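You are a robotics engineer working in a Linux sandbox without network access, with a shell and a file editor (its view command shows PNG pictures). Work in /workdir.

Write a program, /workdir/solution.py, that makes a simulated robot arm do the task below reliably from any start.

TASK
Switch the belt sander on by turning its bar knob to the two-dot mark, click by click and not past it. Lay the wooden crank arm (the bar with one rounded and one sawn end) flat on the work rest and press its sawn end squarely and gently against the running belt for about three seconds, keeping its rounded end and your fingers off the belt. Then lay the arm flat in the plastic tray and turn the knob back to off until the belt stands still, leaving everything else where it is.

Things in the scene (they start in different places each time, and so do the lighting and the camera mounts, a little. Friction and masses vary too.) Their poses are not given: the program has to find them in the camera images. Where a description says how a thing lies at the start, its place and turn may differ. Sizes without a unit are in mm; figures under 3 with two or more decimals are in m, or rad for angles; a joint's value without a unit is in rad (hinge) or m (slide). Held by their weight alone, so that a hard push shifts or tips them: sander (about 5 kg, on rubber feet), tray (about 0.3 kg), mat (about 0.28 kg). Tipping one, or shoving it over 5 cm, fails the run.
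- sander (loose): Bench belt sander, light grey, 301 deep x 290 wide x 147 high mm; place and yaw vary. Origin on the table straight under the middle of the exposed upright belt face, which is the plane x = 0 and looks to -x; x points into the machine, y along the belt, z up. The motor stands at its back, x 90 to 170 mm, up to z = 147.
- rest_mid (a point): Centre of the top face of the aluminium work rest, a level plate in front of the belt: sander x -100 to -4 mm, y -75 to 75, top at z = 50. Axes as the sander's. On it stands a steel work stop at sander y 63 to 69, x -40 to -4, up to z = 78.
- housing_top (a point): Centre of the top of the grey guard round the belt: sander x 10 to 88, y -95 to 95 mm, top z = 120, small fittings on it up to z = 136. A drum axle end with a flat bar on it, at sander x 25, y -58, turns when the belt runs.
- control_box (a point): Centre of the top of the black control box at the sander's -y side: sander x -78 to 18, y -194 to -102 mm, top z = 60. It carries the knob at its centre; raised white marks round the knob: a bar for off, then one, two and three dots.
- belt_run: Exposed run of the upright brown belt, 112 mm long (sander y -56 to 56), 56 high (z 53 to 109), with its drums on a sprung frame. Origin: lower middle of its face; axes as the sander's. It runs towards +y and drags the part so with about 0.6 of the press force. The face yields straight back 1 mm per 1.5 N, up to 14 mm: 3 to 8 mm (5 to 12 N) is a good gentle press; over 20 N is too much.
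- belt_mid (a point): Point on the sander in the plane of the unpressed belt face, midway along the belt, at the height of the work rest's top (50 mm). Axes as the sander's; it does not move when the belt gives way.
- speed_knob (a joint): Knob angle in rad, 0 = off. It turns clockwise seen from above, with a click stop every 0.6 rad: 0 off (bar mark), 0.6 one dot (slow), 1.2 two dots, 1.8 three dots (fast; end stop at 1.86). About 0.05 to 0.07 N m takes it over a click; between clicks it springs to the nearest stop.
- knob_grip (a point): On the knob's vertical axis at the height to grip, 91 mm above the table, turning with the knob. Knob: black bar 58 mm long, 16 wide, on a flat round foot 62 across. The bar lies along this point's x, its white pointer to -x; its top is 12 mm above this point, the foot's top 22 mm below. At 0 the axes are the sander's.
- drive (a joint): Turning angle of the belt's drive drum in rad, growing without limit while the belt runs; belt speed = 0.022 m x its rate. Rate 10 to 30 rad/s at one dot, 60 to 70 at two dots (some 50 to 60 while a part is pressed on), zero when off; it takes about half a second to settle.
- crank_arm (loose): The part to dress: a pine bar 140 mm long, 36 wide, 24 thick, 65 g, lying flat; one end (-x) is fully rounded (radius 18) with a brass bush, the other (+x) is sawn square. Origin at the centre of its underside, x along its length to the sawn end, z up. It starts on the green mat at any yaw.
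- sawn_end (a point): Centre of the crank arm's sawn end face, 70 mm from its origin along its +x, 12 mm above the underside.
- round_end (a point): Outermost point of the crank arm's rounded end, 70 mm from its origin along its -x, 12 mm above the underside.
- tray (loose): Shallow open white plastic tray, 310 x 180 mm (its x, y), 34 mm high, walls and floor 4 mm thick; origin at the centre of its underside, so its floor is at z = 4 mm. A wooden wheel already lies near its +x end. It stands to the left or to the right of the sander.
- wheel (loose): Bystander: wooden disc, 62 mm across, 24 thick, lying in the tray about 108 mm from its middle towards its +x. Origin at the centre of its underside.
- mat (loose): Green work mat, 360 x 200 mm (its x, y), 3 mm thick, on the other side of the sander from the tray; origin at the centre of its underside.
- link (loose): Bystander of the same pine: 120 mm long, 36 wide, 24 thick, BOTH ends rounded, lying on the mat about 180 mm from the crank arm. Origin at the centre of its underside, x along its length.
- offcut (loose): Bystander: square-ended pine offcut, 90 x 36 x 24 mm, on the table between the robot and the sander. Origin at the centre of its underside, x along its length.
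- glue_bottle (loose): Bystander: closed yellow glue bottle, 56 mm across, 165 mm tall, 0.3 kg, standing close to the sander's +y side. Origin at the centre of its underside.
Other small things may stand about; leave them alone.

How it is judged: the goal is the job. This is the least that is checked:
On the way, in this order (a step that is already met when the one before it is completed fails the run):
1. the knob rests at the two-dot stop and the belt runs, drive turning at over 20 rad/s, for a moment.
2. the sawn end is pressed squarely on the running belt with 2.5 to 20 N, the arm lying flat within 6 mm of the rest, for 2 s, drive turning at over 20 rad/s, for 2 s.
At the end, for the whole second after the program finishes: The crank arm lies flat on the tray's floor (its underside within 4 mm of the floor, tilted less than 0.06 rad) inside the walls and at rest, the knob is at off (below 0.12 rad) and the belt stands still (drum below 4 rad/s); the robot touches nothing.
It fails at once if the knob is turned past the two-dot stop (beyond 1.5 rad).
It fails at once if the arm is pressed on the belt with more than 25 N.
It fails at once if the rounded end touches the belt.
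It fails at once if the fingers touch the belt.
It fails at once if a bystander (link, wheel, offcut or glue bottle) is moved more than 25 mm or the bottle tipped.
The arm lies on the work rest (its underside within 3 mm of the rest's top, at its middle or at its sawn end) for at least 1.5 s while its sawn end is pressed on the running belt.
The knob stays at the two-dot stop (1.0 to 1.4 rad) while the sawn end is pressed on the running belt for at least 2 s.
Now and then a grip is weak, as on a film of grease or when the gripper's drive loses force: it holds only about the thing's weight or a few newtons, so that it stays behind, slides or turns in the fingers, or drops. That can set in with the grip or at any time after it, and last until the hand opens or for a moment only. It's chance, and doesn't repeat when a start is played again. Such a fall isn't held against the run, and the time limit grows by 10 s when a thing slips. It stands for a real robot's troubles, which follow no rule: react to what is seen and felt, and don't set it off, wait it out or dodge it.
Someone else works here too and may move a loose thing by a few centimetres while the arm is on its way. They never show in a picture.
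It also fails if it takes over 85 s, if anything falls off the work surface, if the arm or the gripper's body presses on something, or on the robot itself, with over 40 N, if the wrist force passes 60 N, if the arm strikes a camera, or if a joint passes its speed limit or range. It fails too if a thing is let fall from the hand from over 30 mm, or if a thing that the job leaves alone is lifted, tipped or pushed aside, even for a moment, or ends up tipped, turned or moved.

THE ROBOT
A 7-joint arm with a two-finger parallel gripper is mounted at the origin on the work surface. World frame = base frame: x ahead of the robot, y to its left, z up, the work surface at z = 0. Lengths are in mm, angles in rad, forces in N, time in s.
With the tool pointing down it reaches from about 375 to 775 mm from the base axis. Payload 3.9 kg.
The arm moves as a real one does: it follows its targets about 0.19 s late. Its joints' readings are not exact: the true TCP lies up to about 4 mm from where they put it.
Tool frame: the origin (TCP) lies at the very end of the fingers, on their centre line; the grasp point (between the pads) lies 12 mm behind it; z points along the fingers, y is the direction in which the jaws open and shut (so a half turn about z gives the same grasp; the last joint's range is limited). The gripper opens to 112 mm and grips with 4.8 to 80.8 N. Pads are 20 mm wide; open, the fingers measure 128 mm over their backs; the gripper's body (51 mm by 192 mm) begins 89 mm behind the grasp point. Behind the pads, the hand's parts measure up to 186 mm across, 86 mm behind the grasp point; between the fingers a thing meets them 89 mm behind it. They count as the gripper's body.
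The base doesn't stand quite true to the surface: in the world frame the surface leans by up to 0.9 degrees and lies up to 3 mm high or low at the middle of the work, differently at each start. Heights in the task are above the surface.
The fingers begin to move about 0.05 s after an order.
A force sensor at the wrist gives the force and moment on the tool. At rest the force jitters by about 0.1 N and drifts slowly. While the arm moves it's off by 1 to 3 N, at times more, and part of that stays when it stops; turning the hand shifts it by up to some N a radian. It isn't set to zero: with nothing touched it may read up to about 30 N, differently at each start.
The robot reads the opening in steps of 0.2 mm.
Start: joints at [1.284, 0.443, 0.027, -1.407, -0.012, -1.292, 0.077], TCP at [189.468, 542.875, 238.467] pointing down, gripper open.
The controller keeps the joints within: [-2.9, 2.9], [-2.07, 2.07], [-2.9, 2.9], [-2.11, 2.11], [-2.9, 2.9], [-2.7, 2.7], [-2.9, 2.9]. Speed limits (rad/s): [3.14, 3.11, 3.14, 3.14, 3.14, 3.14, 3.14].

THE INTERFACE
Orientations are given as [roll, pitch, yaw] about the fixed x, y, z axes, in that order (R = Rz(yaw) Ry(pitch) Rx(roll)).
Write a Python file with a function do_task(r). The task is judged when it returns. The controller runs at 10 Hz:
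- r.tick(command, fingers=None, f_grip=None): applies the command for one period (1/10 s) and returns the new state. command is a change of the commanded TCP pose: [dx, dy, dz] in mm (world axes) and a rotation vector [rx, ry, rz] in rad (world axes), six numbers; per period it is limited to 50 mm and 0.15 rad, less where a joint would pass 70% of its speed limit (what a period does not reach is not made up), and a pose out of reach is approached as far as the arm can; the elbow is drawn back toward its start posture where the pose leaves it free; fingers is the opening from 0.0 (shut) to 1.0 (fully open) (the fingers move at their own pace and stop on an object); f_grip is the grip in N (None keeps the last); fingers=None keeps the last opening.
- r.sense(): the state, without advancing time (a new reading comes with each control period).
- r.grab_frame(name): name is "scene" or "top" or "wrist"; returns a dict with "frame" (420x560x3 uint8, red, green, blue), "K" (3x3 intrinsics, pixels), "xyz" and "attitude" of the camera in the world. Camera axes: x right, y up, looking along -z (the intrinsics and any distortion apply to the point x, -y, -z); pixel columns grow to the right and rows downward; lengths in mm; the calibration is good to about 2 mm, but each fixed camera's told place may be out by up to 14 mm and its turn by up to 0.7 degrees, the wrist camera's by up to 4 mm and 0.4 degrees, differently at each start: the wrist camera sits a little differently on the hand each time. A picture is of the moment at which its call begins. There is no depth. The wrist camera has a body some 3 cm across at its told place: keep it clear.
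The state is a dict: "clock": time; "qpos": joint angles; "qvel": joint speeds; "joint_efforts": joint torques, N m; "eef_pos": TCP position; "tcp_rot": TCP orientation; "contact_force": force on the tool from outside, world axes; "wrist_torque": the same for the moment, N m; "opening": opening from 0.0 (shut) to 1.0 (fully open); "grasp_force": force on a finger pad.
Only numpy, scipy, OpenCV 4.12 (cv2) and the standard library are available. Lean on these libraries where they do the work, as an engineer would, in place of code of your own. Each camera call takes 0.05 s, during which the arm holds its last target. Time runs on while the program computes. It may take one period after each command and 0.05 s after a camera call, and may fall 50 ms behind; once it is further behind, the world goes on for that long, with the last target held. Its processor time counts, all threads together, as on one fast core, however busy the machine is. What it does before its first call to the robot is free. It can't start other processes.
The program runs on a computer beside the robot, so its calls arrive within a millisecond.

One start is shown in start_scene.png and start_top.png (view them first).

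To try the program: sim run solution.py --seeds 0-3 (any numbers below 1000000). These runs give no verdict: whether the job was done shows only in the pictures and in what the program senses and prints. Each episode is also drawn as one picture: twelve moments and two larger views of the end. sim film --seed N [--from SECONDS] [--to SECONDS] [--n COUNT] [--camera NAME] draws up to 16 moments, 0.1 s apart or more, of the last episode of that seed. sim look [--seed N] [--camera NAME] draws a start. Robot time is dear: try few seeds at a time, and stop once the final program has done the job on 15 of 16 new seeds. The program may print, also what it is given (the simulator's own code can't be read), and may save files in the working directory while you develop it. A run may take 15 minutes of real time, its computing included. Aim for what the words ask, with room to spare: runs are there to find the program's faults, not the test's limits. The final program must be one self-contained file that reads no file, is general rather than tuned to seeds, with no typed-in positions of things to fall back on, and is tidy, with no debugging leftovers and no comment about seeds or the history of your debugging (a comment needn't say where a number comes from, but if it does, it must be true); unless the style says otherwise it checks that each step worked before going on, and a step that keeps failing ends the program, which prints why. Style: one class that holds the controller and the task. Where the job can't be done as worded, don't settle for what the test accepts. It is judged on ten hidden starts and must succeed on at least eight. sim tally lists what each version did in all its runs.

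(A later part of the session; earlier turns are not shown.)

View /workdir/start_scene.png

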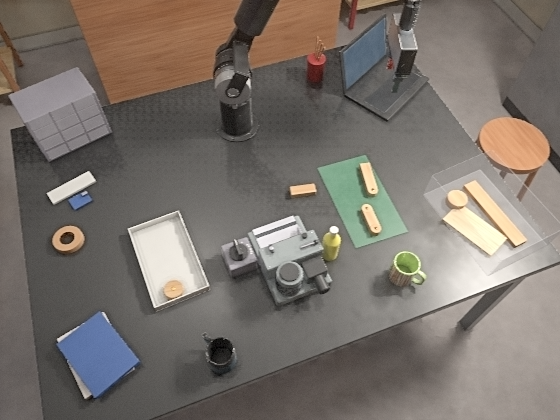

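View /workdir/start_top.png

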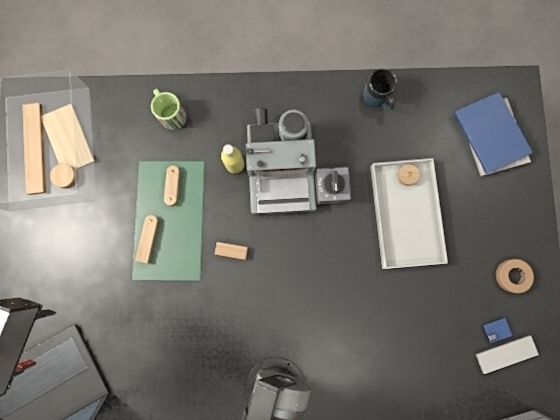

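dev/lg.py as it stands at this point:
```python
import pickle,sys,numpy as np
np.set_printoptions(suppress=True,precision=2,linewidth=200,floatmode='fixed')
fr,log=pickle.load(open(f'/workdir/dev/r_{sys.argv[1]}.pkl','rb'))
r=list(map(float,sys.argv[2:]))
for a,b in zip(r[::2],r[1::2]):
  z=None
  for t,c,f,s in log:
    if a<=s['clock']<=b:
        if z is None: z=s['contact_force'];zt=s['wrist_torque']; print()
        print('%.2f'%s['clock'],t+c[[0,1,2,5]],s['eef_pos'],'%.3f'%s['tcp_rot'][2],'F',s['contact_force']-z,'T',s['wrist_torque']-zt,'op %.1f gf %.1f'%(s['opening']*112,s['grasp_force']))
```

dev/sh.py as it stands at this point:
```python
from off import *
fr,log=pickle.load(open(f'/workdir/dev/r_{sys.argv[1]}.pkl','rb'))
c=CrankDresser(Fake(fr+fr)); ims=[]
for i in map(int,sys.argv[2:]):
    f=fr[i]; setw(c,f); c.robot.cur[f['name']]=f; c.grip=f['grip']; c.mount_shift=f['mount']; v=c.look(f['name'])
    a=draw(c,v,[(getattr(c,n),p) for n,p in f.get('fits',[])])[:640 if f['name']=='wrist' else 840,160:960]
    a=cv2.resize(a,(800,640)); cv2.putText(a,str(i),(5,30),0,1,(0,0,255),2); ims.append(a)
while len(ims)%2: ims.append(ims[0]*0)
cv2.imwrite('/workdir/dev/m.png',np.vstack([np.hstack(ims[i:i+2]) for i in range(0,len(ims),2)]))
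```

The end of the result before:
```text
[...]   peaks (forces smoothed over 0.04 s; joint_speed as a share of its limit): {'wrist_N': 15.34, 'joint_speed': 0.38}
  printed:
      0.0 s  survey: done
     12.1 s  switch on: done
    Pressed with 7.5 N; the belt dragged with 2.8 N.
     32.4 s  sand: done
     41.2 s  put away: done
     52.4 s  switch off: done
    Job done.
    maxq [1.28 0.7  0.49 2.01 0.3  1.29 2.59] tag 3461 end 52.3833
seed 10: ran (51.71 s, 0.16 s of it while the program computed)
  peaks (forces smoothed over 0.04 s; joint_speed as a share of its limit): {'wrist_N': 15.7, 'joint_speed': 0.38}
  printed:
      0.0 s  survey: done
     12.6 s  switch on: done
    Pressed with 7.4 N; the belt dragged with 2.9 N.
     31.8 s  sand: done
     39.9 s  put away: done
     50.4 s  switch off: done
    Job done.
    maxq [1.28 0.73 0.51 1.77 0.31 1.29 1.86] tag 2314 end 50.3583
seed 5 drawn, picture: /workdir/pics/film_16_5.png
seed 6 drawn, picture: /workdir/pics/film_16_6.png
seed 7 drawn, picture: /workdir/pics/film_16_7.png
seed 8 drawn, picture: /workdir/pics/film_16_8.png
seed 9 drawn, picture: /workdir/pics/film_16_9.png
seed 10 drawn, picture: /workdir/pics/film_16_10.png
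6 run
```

```bash
cd /workdir/dev; awk '$1+0>15' r_3420.txt | cut -c1-150; python3 lg.py 3420 24 28; echo;  awk '$1+0>17 && $1+0<55' r_173.txt | cut -c1-150 | grep -v "move None"; python3 lg.py 173 26.5 30.2; python3 sh.py 3420 12 14 16 17
```

View /workdir/dev/m.png

```text
 15.7   #10 fit crank_model [ 460.57 -327.33    8.74] 1.330 [ 1.  1.  1. nan]
 15.7- 16.6 move None hand [ 460.48 -326.89   15.7     1.33] gf 0 op 62.0
 16.6- 17.1 close_on None hand [ 459.64 -326.3    14.91    1.33] gf 55 op 35.5
 17.1   #11 fit crank_model [ 459.65 -327.16    9.37] 1.331 [ 1.  1.  1. nan]
 17.1- 17.1 see_grip [-0.83 -0.21 -5.54  0.  ] hand [ 459.64 -326.3    14.91    1.33] gf 55 op 35.5
 17.1- 18.0 move None hand [ 460.66 -326.97   42.83    1.33] gf 55 op 35.5
 18.0   #12 fit crank_model [ 460.61 -327.79   37.24] 1.330 [ 1.  1.  1. nan]
 18.0- 18.0 see_grip [-0.81 -0.15 -5.59  0.  ] hand [ 460.66 -326.97   42.83    1.33] gf 55 op 35.5
 18.0- 18.0 grain_rise 0.0 hand [ 460.66 -326.97   42.83    1.33] gf 55 op 35.5
 18.0- 20.4 move None hand [520.13  41.63 100.42  -0.01] gf 55 op 35.5
 20.4   #13 fit sander_model [644.27  38.1    1.99] -0.015 [nan nan nan 1.  0.9 1.  0.8 1.  0.6 0.  1.  0.3 0.3 0.8 1.  0.9 1.  1.  1.  1. ]
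 20.4   #14 fit crank_model [518.93  41.08  94.28] -0.015 [ 1.  1.  1. nan]
 20.4- 20.4 see_grip [-1.19 -0.56 -6.14 -0.  ] hand [520.13  41.63 100.42  -0.01] gf 55 op 35.5
 20.4- 20.4 grain_rise 1.0 hand [520.13  41.63 100.42  -0.01] gf 55 op 35.5
 20.4- 21.6 move None hand [565.91  39.42  66.47  -0.01] gf 55 op 35.5
 21.6   #15 fit sander_model [643.98  37.62   2.49] -0.016 [nan nan 0.  1.  0.9 1.  0.6 nan 0.  1.  nan 0.2 0.2 nan 1.  1.  1.  1.  1.  1. ]
 21.6   #16 fit crank_model [564.82  39.11  59.01] -0.015 [ 1.  1.  1. nan]
 21.6- 21.6 see_grip [-1.08 -0.33 -7.46 -0.  ] hand [565.91  39.42  66.47  -0.01] gf 55 op 35.5
 21.6- 21.6 grain_rise 0.5 hand [565.91  39.42  66.47  -0.01] gf 55 op 35.5
 21.6- 23.6 touch_down None hand [566.52  39.19  62.53  -0.02] gf 55 op 35.5
 23.6   #17 fit crank_model [565.27  38.86  56.26] -0.014 [ 1.  1.  1. nan]
 23.6- 23.6 see_grip [-1.24 -0.36 -6.27  0.  ] hand [566.52  39.19  62.53  -0.02] gf 55 op 35.5
 23.6- 23.6 grain_rise 1.0 hand [566.52  39.19  62.53  -0.02] gf 55 op 35.5

24.00 [569.63  38.80  61.99  -0.02] [566.91  38.93  62.57] -0.016 F [0.00 0.00 0.00] T [0.00 0.00 0.00] op 35.8 gf 30.9
24.10 [570.53  38.78  61.89  -0.02] [567.95  38.93  63.30] -0.016 F [ 0.32 -0.29  0.50] T [-0.03  0.01 -0.00] op 36.0 gf 5.0
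24.20 [571.43  38.77  61.74  -0.02] [569.91  39.06  64.39] -0.016 F [-0.14 -0.22  0.62] T [ 0.01  0.03 -0.00] op 36.0 gf 4.8
24.30 [572.33  38.75  61.59  -0.02] [571.48  39.20  65.17] -0.016 F [ 0.43 -0.41  0.79] T [ 0.02 -0.03  0.01] op 35.5 gf 55.0
24.40 [573.23  38.74  61.44  -0.02] [572.17  39.19  64.78] -0.016 F [-2.71  0.45 12.25] T [0.34 0.64 0.01] op 35.5 gf 55.0
24.50 [574.13  38.73  61.29  -0.02] [572.15  39.19  64.76] -0.016 F [-6.43  0.53 14.97] T [0.43 1.35 0.03] op 35.5 gf 55.0
24.60 [575.03  38.71  61.14  -0.02] [572.17  39.19  64.72] -0.016 F [-8.72  0.73 17.46] T [0.43 1.72 0.03] op 35.5 gf 55.0
24.70 [575.93  38.70  60.99  -0.02] [573.38  38.97  64.72] -0.016 F [-7.87  0.14 17.31] T [0.36 1.62 0.04] op 35.5 gf 55.0
24.80 [576.83  38.68  60.84  -0.02] [574.01  38.88  64.71] -0.016 F [-9.30  0.24 19.14] T [0.38 1.83 0.04] op 35.5 gf 55.0
24.90 [577.73  38.67  60.69  -0.02] [574.84  38.79  64.71] -0.016 F [-9.25  0.32 20.33] T [0.38 1.96 0.03] op 35.5 gf 55.0
25.00 [577.61  38.67  60.54  -0.02] [575.55  38.70  64.67] -0.016 F [-9.98  0.07 21.97] T [0.39 2.12 0.04] op 35.5 gf 55.0
25.10 [577.39  38.67  60.39  -0.02] [575.86  38.63  64.65] -0.016 F [-10.66   0.65  23.87] T [0.43 2.30 0.03] op 35.5 gf 55.0
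25.20 [577.06  38.68  60.24  -0.02] [575.85  38.66  64.63] -0.016 F [-11.80   0.96  26.74] T [0.48 2.49 0.05] op 35.5 gf 55.0
25.30 [576.56  38.69  60.09  -0.02] [575.86  38.62  64.62] -0.016 F [-12.97   0.73  29.53] T [0.51 2.74 0.03] op 35.5 gf 55.0
25.40 [575.88  38.70  59.94  -0.02] [575.88  38.65  64.59] -0.016 F [-14.31   0.91  31.94] T [0.51 3.04 0.04] op 35.5 gf 55.0
25.50 [575.00  38.71  59.79  -0.02] [575.87  38.64  64.57] -0.016 F [-15.95   0.69  34.40] T [0.50 3.38 0.04] op 35.5 gf 55.0
25.60 [574.00  38.73  59.64  -0.02] [575.86  38.64  64.53] -0.016 F [-15.54   0.85  38.31] T [0.57 3.31 0.04] op 35.5 gf 55.0
25.70 [573.00  38.74  59.49  -0.02] [575.80  38.65  64.45] -0.016 F [-11.63   1.78  45.46] T [0.75 2.42 0.01] op 35.5 gf 55.1
25.80 [572.53  38.75  59.34  -0.02] [575.79  38.65  64.43] -0.016 F [-9.77  1.63 46.87] T [ 0.73  2.03 -0.02] op 35.5 gf 55.1
25.90 [572.33  38.75  59.19  -0.02] [575.80  38.65  64.44] -0.016 F [-8.31  1.04 46.24] T [ 0.63  1.74 -0.03] op 35.5 gf 55.1
26.00 [572.35  38.75  59.04  -0.02] [575.79  38.68  64.42] -0.016 F [-7.69  0.95 46.62] T [ 0.65  1.61 -0.06] op 35.5 gf 55.1
26.10 [572.47  38.75  58.89  -0.02] [575.80  38.69  64.42] -0.016 F [-7.79  0.66 47.68] T [0.58 1.60 0.00] op 35.5 gf 55.1
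26.20 [572.57  38.75  58.74  -0.02] [575.78  38.65  64.41] -0.016 F [-8.15  1.46 49.01] T [ 0.73  1.72 -0.02] op 35.5 gf 55.1
26.30 [572.61  38.75  58.59  -0.02] [575.79  38.67  64.40] -0.016 F [-9.11  1.52 50.78] T [ 0.76  1.92 -0.02] op 35.5 gf 55.1
26.40 [572.51  38.75  58.44  -0.02] [575.79  38.66  64.39] -0.016 F [-9.58  1.58 51.98] T [ 0.78  2.06 -0.02] op 35.5 gf 55.1
26.50 [572.34  38.75  58.29  -0.02] [575.80  38.64  64.41] -0.016 F [-9.35  1.63 52.43] T [ 0.80  1.96 -0.02] op 35.5 gf 55.1
26.60 [572.21  38.76  58.14  -0.02] [575.82  38.65  64.42] -0.016 F [-9.27  1.64 53.47] T [ 0.82  1.98 -0.03] op 35.5 gf 55.1
26.70 [572.09  38.76  57.99  -0.02] [575.78  38.65  64.39] -0.016 F [-9.31  1.79 54.41] T [ 0.82  1.98 -0.03] op 35.5 gf 55.1
26.80 [571.96  38.76  57.84  -0.02] [575.81  38.65  64.41] -0.016 F [-9.23  1.61 55.07] T [ 0.83  1.99 -0.03] op 35.5 gf 55.1
26.90 [571.84  38.76  57.69  -0.02] [575.81  38.65  64.38] -0.016 F [-9.53  1.83 56.01] T [ 0.83  1.99 -0.03] op 35.5 gf 55.1
27.00 [571.68  38.76  57.54  -0.02] [575.81  38.67  64.39] -0.016 F [-9.43  1.87 56.60] T [ 0.83  2.01 -0.02] op 35.5 gf 55.1
27.10 [571.53  38.77  57.39  -0.02] [575.79  38.66  64.34] -0.016 F [-9.48  2.00 57.69] T [ 0.84  2.01 -0.03] op 35.5 gf 55.1
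27.20 [571.37  38.77  57.24  -0.02] [575.78  38.64  64.36] -0.016 F [-9.44  1.71 58.47] T [ 0.84  2.01 -0.02] op 35.5 gf 55.1
27.30 [571.23  38.77  57.09  -0.02] [575.81  38.63  64.36] -0.016 F [-9.46  1.88 59.42] T [ 0.85  2.01 -0.03] op 35.5 gf 55.1
27.40 [571.07  38.77  56.94  -0.02] [575.81  38.65  64.36] -0.016 F [-9.38  1.94 59.98] T [ 0.85  2.01 -0.02] op 35.5 gf 55.1

 18.1- 18.6 close_on None hand [ 474.49 -335.42    7.72   -3.08] gf 55 op 35.8
 18.6   #11 fit crank_model [ 475.24 -335.16    7.02] -3.091 [0.8 1.  1.  nan]
 18.6- 18.6 see_grip [-0.76 -0.22 -0.7  -0.01] hand [ 474.49 -335.42    7.72   -3.08] gf 55 op 35.8
 19.4   #12 fit crank_model [ 475.89 -335.32   36.51] -3.092 [0.7 1.  1.  nan]
 19.4- 19.4 see_grip [-0.79 -0.27 -0.91 -0.01] hand [ 475.12 -335.64   37.42   -3.08] gf 55 op 35.8
 19.4- 19.4 grain_rise 0.0 hand [ 475.12 -335.64   37.42   -3.08] gf 55 op 35.8
 22.9   #13 fit sander_model [657.88  -8.46  -0.13] 0.082 [nan nan nan 0.9 1.  0.7 0.4 1.  1.  0.  1.  0.4 0.4 1.  1.  1.  1.  1.  1.  1. ]
 22.9   #14 fit crank_model [531.18 -18.67  91.75] 0.074 [ 1.  1.  1. nan]
 22.9- 22.9 see_grip [-1.32  0.23 -1.75 -0.01] hand [532.51 -18.8   93.49   0.08] gf 55 op 35.8
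 22.9- 22.9 grain_rise 0.5 hand [532.51 -18.8   93.49   0.08] gf 55 op 35.8
 24.0   #15 fit sander_model [658.03  -8.58   0.13] 0.078 [0.  nan 0.  0.9 1.  1.  0.9 nan 0.  0.9 nan 0.2 0.4 nan 1.  1.  1.  1.  1.  1. ]
 24.0   #16 fit crank_model [578.75 -15.26  61.45] 0.080 [ 1.  1.  1. nan]
 24.0- 24.0 see_grip [-1.05 -0.01 -1.51 -0.  ] hand [579.79 -15.17  62.96   0.08] gf 25 op 35.8
 24.0- 24.0 grain_rise 1.5 hand [579.79 -15.17  62.96   0.08] gf 25 op 35.8
 24.0- 26.6 touch_down None hand [581.07 -14.26  54.36   0.08] gf 24 op 35.8
 26.6   #17 fit crank_model [580.04 -14.52  53.44] 0.074 [ 1.  1.  1. nan]
 26.6- 26.6 see_grip [-1.06 -0.18 -0.92 -0.  ] hand [581.07 -14.26  54.36   0.08] gf 24 op 35.8
 26.6- 26.6 grain_rise 2.0 hand [581.07 -14.26  54.36   0.08] gf 24 op 35.8
 26.6- 29.9 press RAISED the crank gives way in the fingers
 30.0   #18 fit sander_model [657.88  -8.39  -0.17] 0.079 [0.  nan 0.2 0.9 1.  1.  0.8 nan 0.  0.3 nan 0.2 0.3 nan 1.  1.  1.  1.  1.  1. ]
 30.0   #19 fit crank_model [569.28 -16.75  56.76] 0.078 [1.  0.8 1.  nan]
 30.0- 30.0 see_grip [-9.16 -1.55 -6.22 -0.  ] hand [578.29 -14.49  62.98   0.08] gf 24 op 35.8
 30.0- 30.0 grain_rise 2.5 hand [578.29 -14.49  62.98   0.08] gf 24 op 35.8
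 30.8   #20 fit sander_model [657.89  -8.63  -0.75] 0.078 [0.1 nan 1.  0.8 1.  1.  0.6 nan 0.  1.  nan 0.2 0.4 1.  1.  1.  1.  1.  1.  1. ]
 30.8   #21 fit crank_model [579.19 -14.37  60.62] 0.078 [1.  0.7 1.  nan]
 30.8- 30.8 see_grip [-9.22 -1.45 -7.14 -0.  ] hand [588.27 -12.19  67.76   0.08] gf 24 op 35.8
 30.8- 30.8 grain_rise 2.5 hand [588.27 -12.19  67.76   0.08] gf 24 op 35.8
 30.8- 33.5 touch_down None hand [588.67 -12.08  51.42   0.08] gf 24 op 35.8
 33.5   #22 fit crank_model [579.44 -13.06  52.4 ] 0.078 [ 1.  1.  1. nan]
 33.5- 33.5 see_grip [-9.27 -0.24  0.98 -0.  ] hand [588.67 -12.08  51.42   0.08] gf 24 op 35.8
 33.5- 33.5 grain_rise 4.0 hand [588.67 -12.08  51.42   0.08] gf 24 op 35.8
 35.3   #23 fit crank_model [580.7  -13.14  52.04] 0.075 [1. 1. 1. 1.]
 35.3   #23 fit crank_model [582.33 -13.1   51.16] 3.214 [1.  1.  0.6 0.6]
 36.3   #24 fit crank_model [580.85 -13.18  51.9 ] 0.078 [1.  0.8 1.  nan]
 37.3- 37.8 close_on None hand [581.13 -12.96  58.74   0.08] gf 17 op 35.8
 37.8   #25 fit crank_model [580.72 -13.06  52.78] 0.075 [ 1.  1.  1. nan]
 37.8- 37.8 see_grip [-0.41 -0.07 -5.96 -0.  ] hand [581.13 -12.96  58.74   0.08] gf 17 op 35.8
 37.8   #26 fit sander_model [658.06  -8.36   0.09] 0.078 [nan nan 0.  0.9 1.  1.  0.9 nan 0.  1.  nan 0.2 0.3 nan 1.  1.  1.  1.  1.  1. ]
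 37.8   #27 fit crank_model [580.68 -13.07  52.64] 0.074 [ 1.  1.  1. nan]
 37.8- 37.8 see_grip [-0.45 -0.07 -6.11 -0.  ] hand [581.13 -12.96  58.74   0.08] gf 17 op 35.8
 37.8- 37.8 grain_rise 0.0 hand [581.13 -12.96  58.74   0.08] gf 17 op 35.8
 38.7   #28 fit sander_model [657.94  -8.41  -0.32] 0.079 [0.  nan 0.7 0.9 1.  1.  0.5 nan 0.  1.  nan 0.3 0.3 nan 1.  1.  1.  1.  1.  1. ]
 38.7   #29 fit crank_model [580.73 -13.86  52.7 ] 0.075 [1.  0.9 1.  nan]
 38.7- 38.7 see_grip [  2.01  -0.13 -11.87  -0.01] hand [578.72 -13.9   64.57   0.08] gf 2 op 36.0
 38.7- 38.7 grain_rise -5.5 hand [578.72 -13.9   64.57   0.08] gf 2 op 36.0
 38.7- 40.8 touch_down None hand [576.58 -14.55  70.74   0.08] gf 2 op 36.0
 40.8   #30 fit crank_model [580.77 -14.53  52.69] 0.080 [1.  0.9 1.  nan]
 40.8- 40.8 see_grip [  4.17  -0.33 -18.06  -0.  ] hand [576.58 -14.55  70.74   0.08] gf 2 op 36.0
 40.8- 40.8 grain_rise -11.5 hand [576.58 -14.55  70.74   0.08] gf 2 op 36.0
 42.4   #31 fit crank_model [580.34 -14.79  52.23] 0.078 [1. 1. 1. 1.]
 42.4   #31 fit crank_model [582.35 -14.71  51.37] 3.219 [0.8 1.  0.6 0.6]
 43.5   #32 fit crank_model [580.11 -14.83  52.25] 0.082 [1.  0.5 1.  nan]
 44.5- 45.0 close_on None hand [580.38 -14.71  59.03   0.08] gf 55 op 35.5
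 45.0   #33 fit crank_model [580.1  -14.87  52.61] 0.078 [ 1.  1.  1. nan]
 45.0- 45.0 see_grip [-0.29 -0.13 -6.42 -0.  ] hand [580.38 -14.71  59.03   0.08] gf 55 op 35.5
 45.0   #34 fit sander_model [658.07  -8.27   0.16] 0.078 [nan nan 0.  0.9 1.  1.  0.9 nan 0.  0.7 nan 0.2 0.4 nan 1.  1.  1.  1.  1.  1. ]
 45.0   #35 fit crank_model [580.1  -14.66  53.04] 0.077 [ 1.  1.  1. nan]
 45.0- 45.0 see_grip [-0.28  0.07 -6.   -0.01] hand [580.38 -14.71  59.03   0.08] gf 55 op 35.5
 45.0- 45.0 grain_rise 0.0 hand [580.38 -14.71  59.03   0.08] gf 55 op 35.5
 45.9   #36 fit sander_model [657.71  -8.47  -0.62] 0.079 [0.  nan 1.  0.9 1.  0.9 0.5 nan 0.  1.  nan 0.2 0.3 1.  1.  1.  1.  1.  1.  1. ]
 45.9   #37 fit crank_model [579.01 -14.41  58.68] 0.074 [1.  0.9 1.  nan]
 45.9- 45.9 see_grip [-0.17  0.15 -6.14 -0.01] hand [579.19 -14.55  64.82   0.08] gf 55 op 35.5
 45.9- 45.9 grain_rise 0.0 hand [579.19 -14.55  64.82   0.08] gf 55 op 35.5
 45.9- 48.2 touch_down None hand [579.62 -14.62  58.94   0.08] gf 55 op 35.5
 48.2   #38 fit crank_model [579.33 -14.66  53.1 ] 0.074 [ 1.  1.  1. nan]
 48.2- 48.2 see_grip [-0.29 -0.02 -5.83 -0.  ] hand [579.62 -14.62  58.94   0.08] gf 55 op 35.5
 48.2- 48.2 grain_rise 0.0 hand [579.62 -14.62  58.94   0.08] gf 55 op 35.5
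 48.2- 54.0 press None hand [577.99 -16.66  67.62   0.08] gf 55 op 35.5
 54.8   #39 fit crank_model [576.89 -16.08  82.1 ] 0.075 [1.  0.8 1.  nan]
 54.8- 54.8 see_grip [ -0.57  -1.46 -13.07  -0.  ] hand [577.35 -14.57  95.17   0.08] gf 55 op 35.5
 54.8- 54.8 grain_rise 0.0 hand [577.35 -14.57  95.17   0.08] gf 55 op 35.5

26.59 [580.03 -14.65  53.74   0.08] [581.07 -14.26  54.36] 0.078 F [0.00 0.00 0.00] T [0.00 0.00 0.00] op 35.8 gf 24.3
26.74 [580.93 -14.58  53.64   0.08] [581.26 -14.29  54.51] 0.078 F [-0.24  0.05  0.06] T [0.01 0.00 0.01] op 35.8 gf 24.3
26.84 [581.83 -14.51  53.54   0.08] [581.39 -14.25  54.23] 0.078 F [-0.05  0.04 -0.08] T [ 0.00 -0.00  0.01] op 35.8 gf 24.3
26.94 [582.72 -14.44  53.44   0.08] [581.76 -14.19  54.13] 0.078 F [-0.21 -0.07  0.16] T [ 0.01 -0.01  0.01] op 35.8 gf 24.3
27.04 [583.62 -14.37  53.34   0.08] [582.43 -14.15  54.04] 0.078 F [-0.22 -0.23  0.12] T [-0.00 -0.02  0.01] op 35.8 gf 24.3
27.14 [584.52 -14.30  53.24   0.08] [583.21 -14.11  53.99] 0.078 F [ 0.11 -0.21 -0.05] T [-0.00 -0.01  0.02] op 35.8 gf 24.3
27.24 [585.41 -14.23  53.14   0.08] [584.03 -14.03  53.91] 0.078 F [-0.03  0.27 -0.01] T [ 0.01 -0.01  0.01] op 35.8 gf 24.3
27.34 [586.31 -14.15  53.04   0.08] [584.90 -13.96  53.83] 0.078 F [0.17 0.31 0.04] T [-0.00 -0.00  0.00] op 35.8 gf 24.3
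27.44 [587.21 -14.08  52.94   0.08] [585.75 -13.91  53.74] 0.078 F [-0.08  0.19  0.03] T [-0.00 -0.01  0.01] op 35.8 gf 24.3
27.54 [588.11 -14.01  52.84   0.08] [586.63 -13.84  53.65] 0.078 F [0.19 0.08 0.29] T [0.00 0.00 0.00] op 35.8 gf 24.3
27.64 [589.00 -13.94  52.75   0.08] [587.51 -13.79  53.54] 0.078 F [0.04 0.00 0.17] T [-0.00 -0.01 -0.00] op 35.8 gf 24.3
27.74 [589.90 -13.87  52.65   0.08] [588.42 -13.68  53.45] 0.079 F [-0.16  0.02  0.31] T [ 0.00 -0.00  0.01] op 35.8 gf 24.3
27.84 [590.80 -13.80  52.56   0.08] [589.25 -13.64  53.33] 0.078 F [-0.05  0.17  0.37] T [-0.00 -0.00 -0.00] op 35.8 gf 24.3
27.94 [591.69 -13.73  52.47   0.08] [590.09 -13.65  53.35] 0.078 F [-0.77 -0.13  1.64] T [-0.01  0.12  0.00] op 35.8 gf 24.3
28.04 [592.59 -13.66  52.45   0.08] [590.77 -13.56  53.26] 0.078 F [-1.61  0.05  2.06] T [0.02 0.30 0.03] op 35.8 gf 24.4
28.14 [593.49 -13.59  52.44   0.08] [591.54 -13.35  53.10] 0.079 F [-2.16  0.39  1.58] T [0.08 0.38 0.07] op 35.8 gf 24.3
28.24 [594.39 -13.52  52.42   0.08] [592.40 -13.16  52.93] 0.079 F [-2.25  0.43  1.10] T [0.14 0.41 0.08] op 35.8 gf 24.3
28.34 [595.28 -13.45  52.36   0.08] [593.39 -12.98  52.85] 0.079 F [-2.09  0.74  0.66] T [0.18 0.42 0.09] op 35.8 gf 24.3
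28.44 [596.18 -13.38  52.29   0.08] [594.39 -12.92  52.82] 0.079 F [-2.19  1.05  0.63] T [0.24 0.43 0.10] op 35.8 gf 24.3
28.54 [597.08 -13.31  52.22   0.08] [595.37 -12.88  52.82] 0.079 F [-1.99  1.34  0.29] T [0.26 0.43 0.10] op 35.8 gf 24.3
28.64 [597.98 -13.24  52.12   0.08] [596.36 -12.83  52.82] 0.079 F [-2.35  1.36  0.81] T [0.29 0.44 0.10] op 35.8 gf 24.3
28.74 [598.87 -13.17  52.06   0.08] [597.32 -12.82  52.78] 0.079 F [-2.34  0.98  0.72] T [0.29 0.42 0.09] op 35.8 gf 24.3
28.84 [598.87 -13.17  53.56   0.08] [598.19 -12.81  52.76] 0.079 F [-2.13  1.30  0.57] T [0.28 0.41 0.09] op 35.8 gf 24.3
28.94 [597.72 -13.26  54.05   0.08] [598.48 -12.85  53.11] 0.079 F [-2.02  1.22  0.36] T [0.28 0.47 0.10] op 35.8 gf 24.3
29.04 [595.40 -13.44  55.03   0.08] [598.27 -12.94  53.28] 0.078 F [-1.79  0.88  0.18] T [0.23 0.39 0.08] op 35.8 gf 24.3
29.14 [591.93 -13.71  56.49   0.08] [598.10 -13.08  53.38] 0.078 F [-1.55  0.67  0.18] T [0.18 0.31 0.08] op 35.8 gf 24.3
29.24 [588.45 -13.99  57.96   0.08] [595.68 -13.60  53.50] 0.078 F [ 0.23 -0.35 -0.21] T [-0.01 -0.05 -0.01] op 35.8 gf 24.3
29.34 [584.98 -14.26  59.43   0.08] [590.95 -13.96  55.17] 0.078 F [ 0.20  0.38 -0.12] T [-0.00  0.02 -0.00] op 35.8 gf 24.3
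29.44 [581.51 -14.53  60.90   0.08] [587.79 -14.03  57.71] 0.078 F [-0.18 -0.16  0.20] T [ 0.00 -0.03  0.00] op 35.8 gf 24.3
29.54 [579.19 -14.71  61.87   0.08] [584.63 -14.17  59.92] 0.078 F [-0.03  0.17 -0.10] T [-0.01  0.01  0.00] op 35.8 gf 24.3
29.64 [578.04 -14.81  62.36   0.08] [581.77 -14.32  61.57] 0.078 F [-0.01 -0.55 -0.06] T [ 0.00 -0.00  0.01] op 35.8 gf 24.3
29.74 [578.04 -14.81  62.36   0.08] [579.80 -14.45  62.59] 0.078 F [0.15 0.11 0.17] T [-0.01  0.00  0.00] op 35.8 gf 24.3
29.84 [578.04 -14.81  62.36   0.08] [578.83 -14.50  62.97] 0.078 F [-0.10 -0.19  0.02] T [ 0.00 -0.00  0.01] op 35.8 gf 24.3
29.94 [578.04 -14.81  62.36   0.08] [578.43 -14.49  62.97] 0.078 F [-0.20 -0.09  0.19] T [ 0.01 -0.01  0.01] op 35.8 gf 24.3
30.04 [578.04 -14.81  62.36   0.08] [578.29 -14.49  62.98] 0.078 F [ 0.07 -0.35  0.12] T [ 0.00 -0.01  0.01] op 35.8 gf 24.3
```

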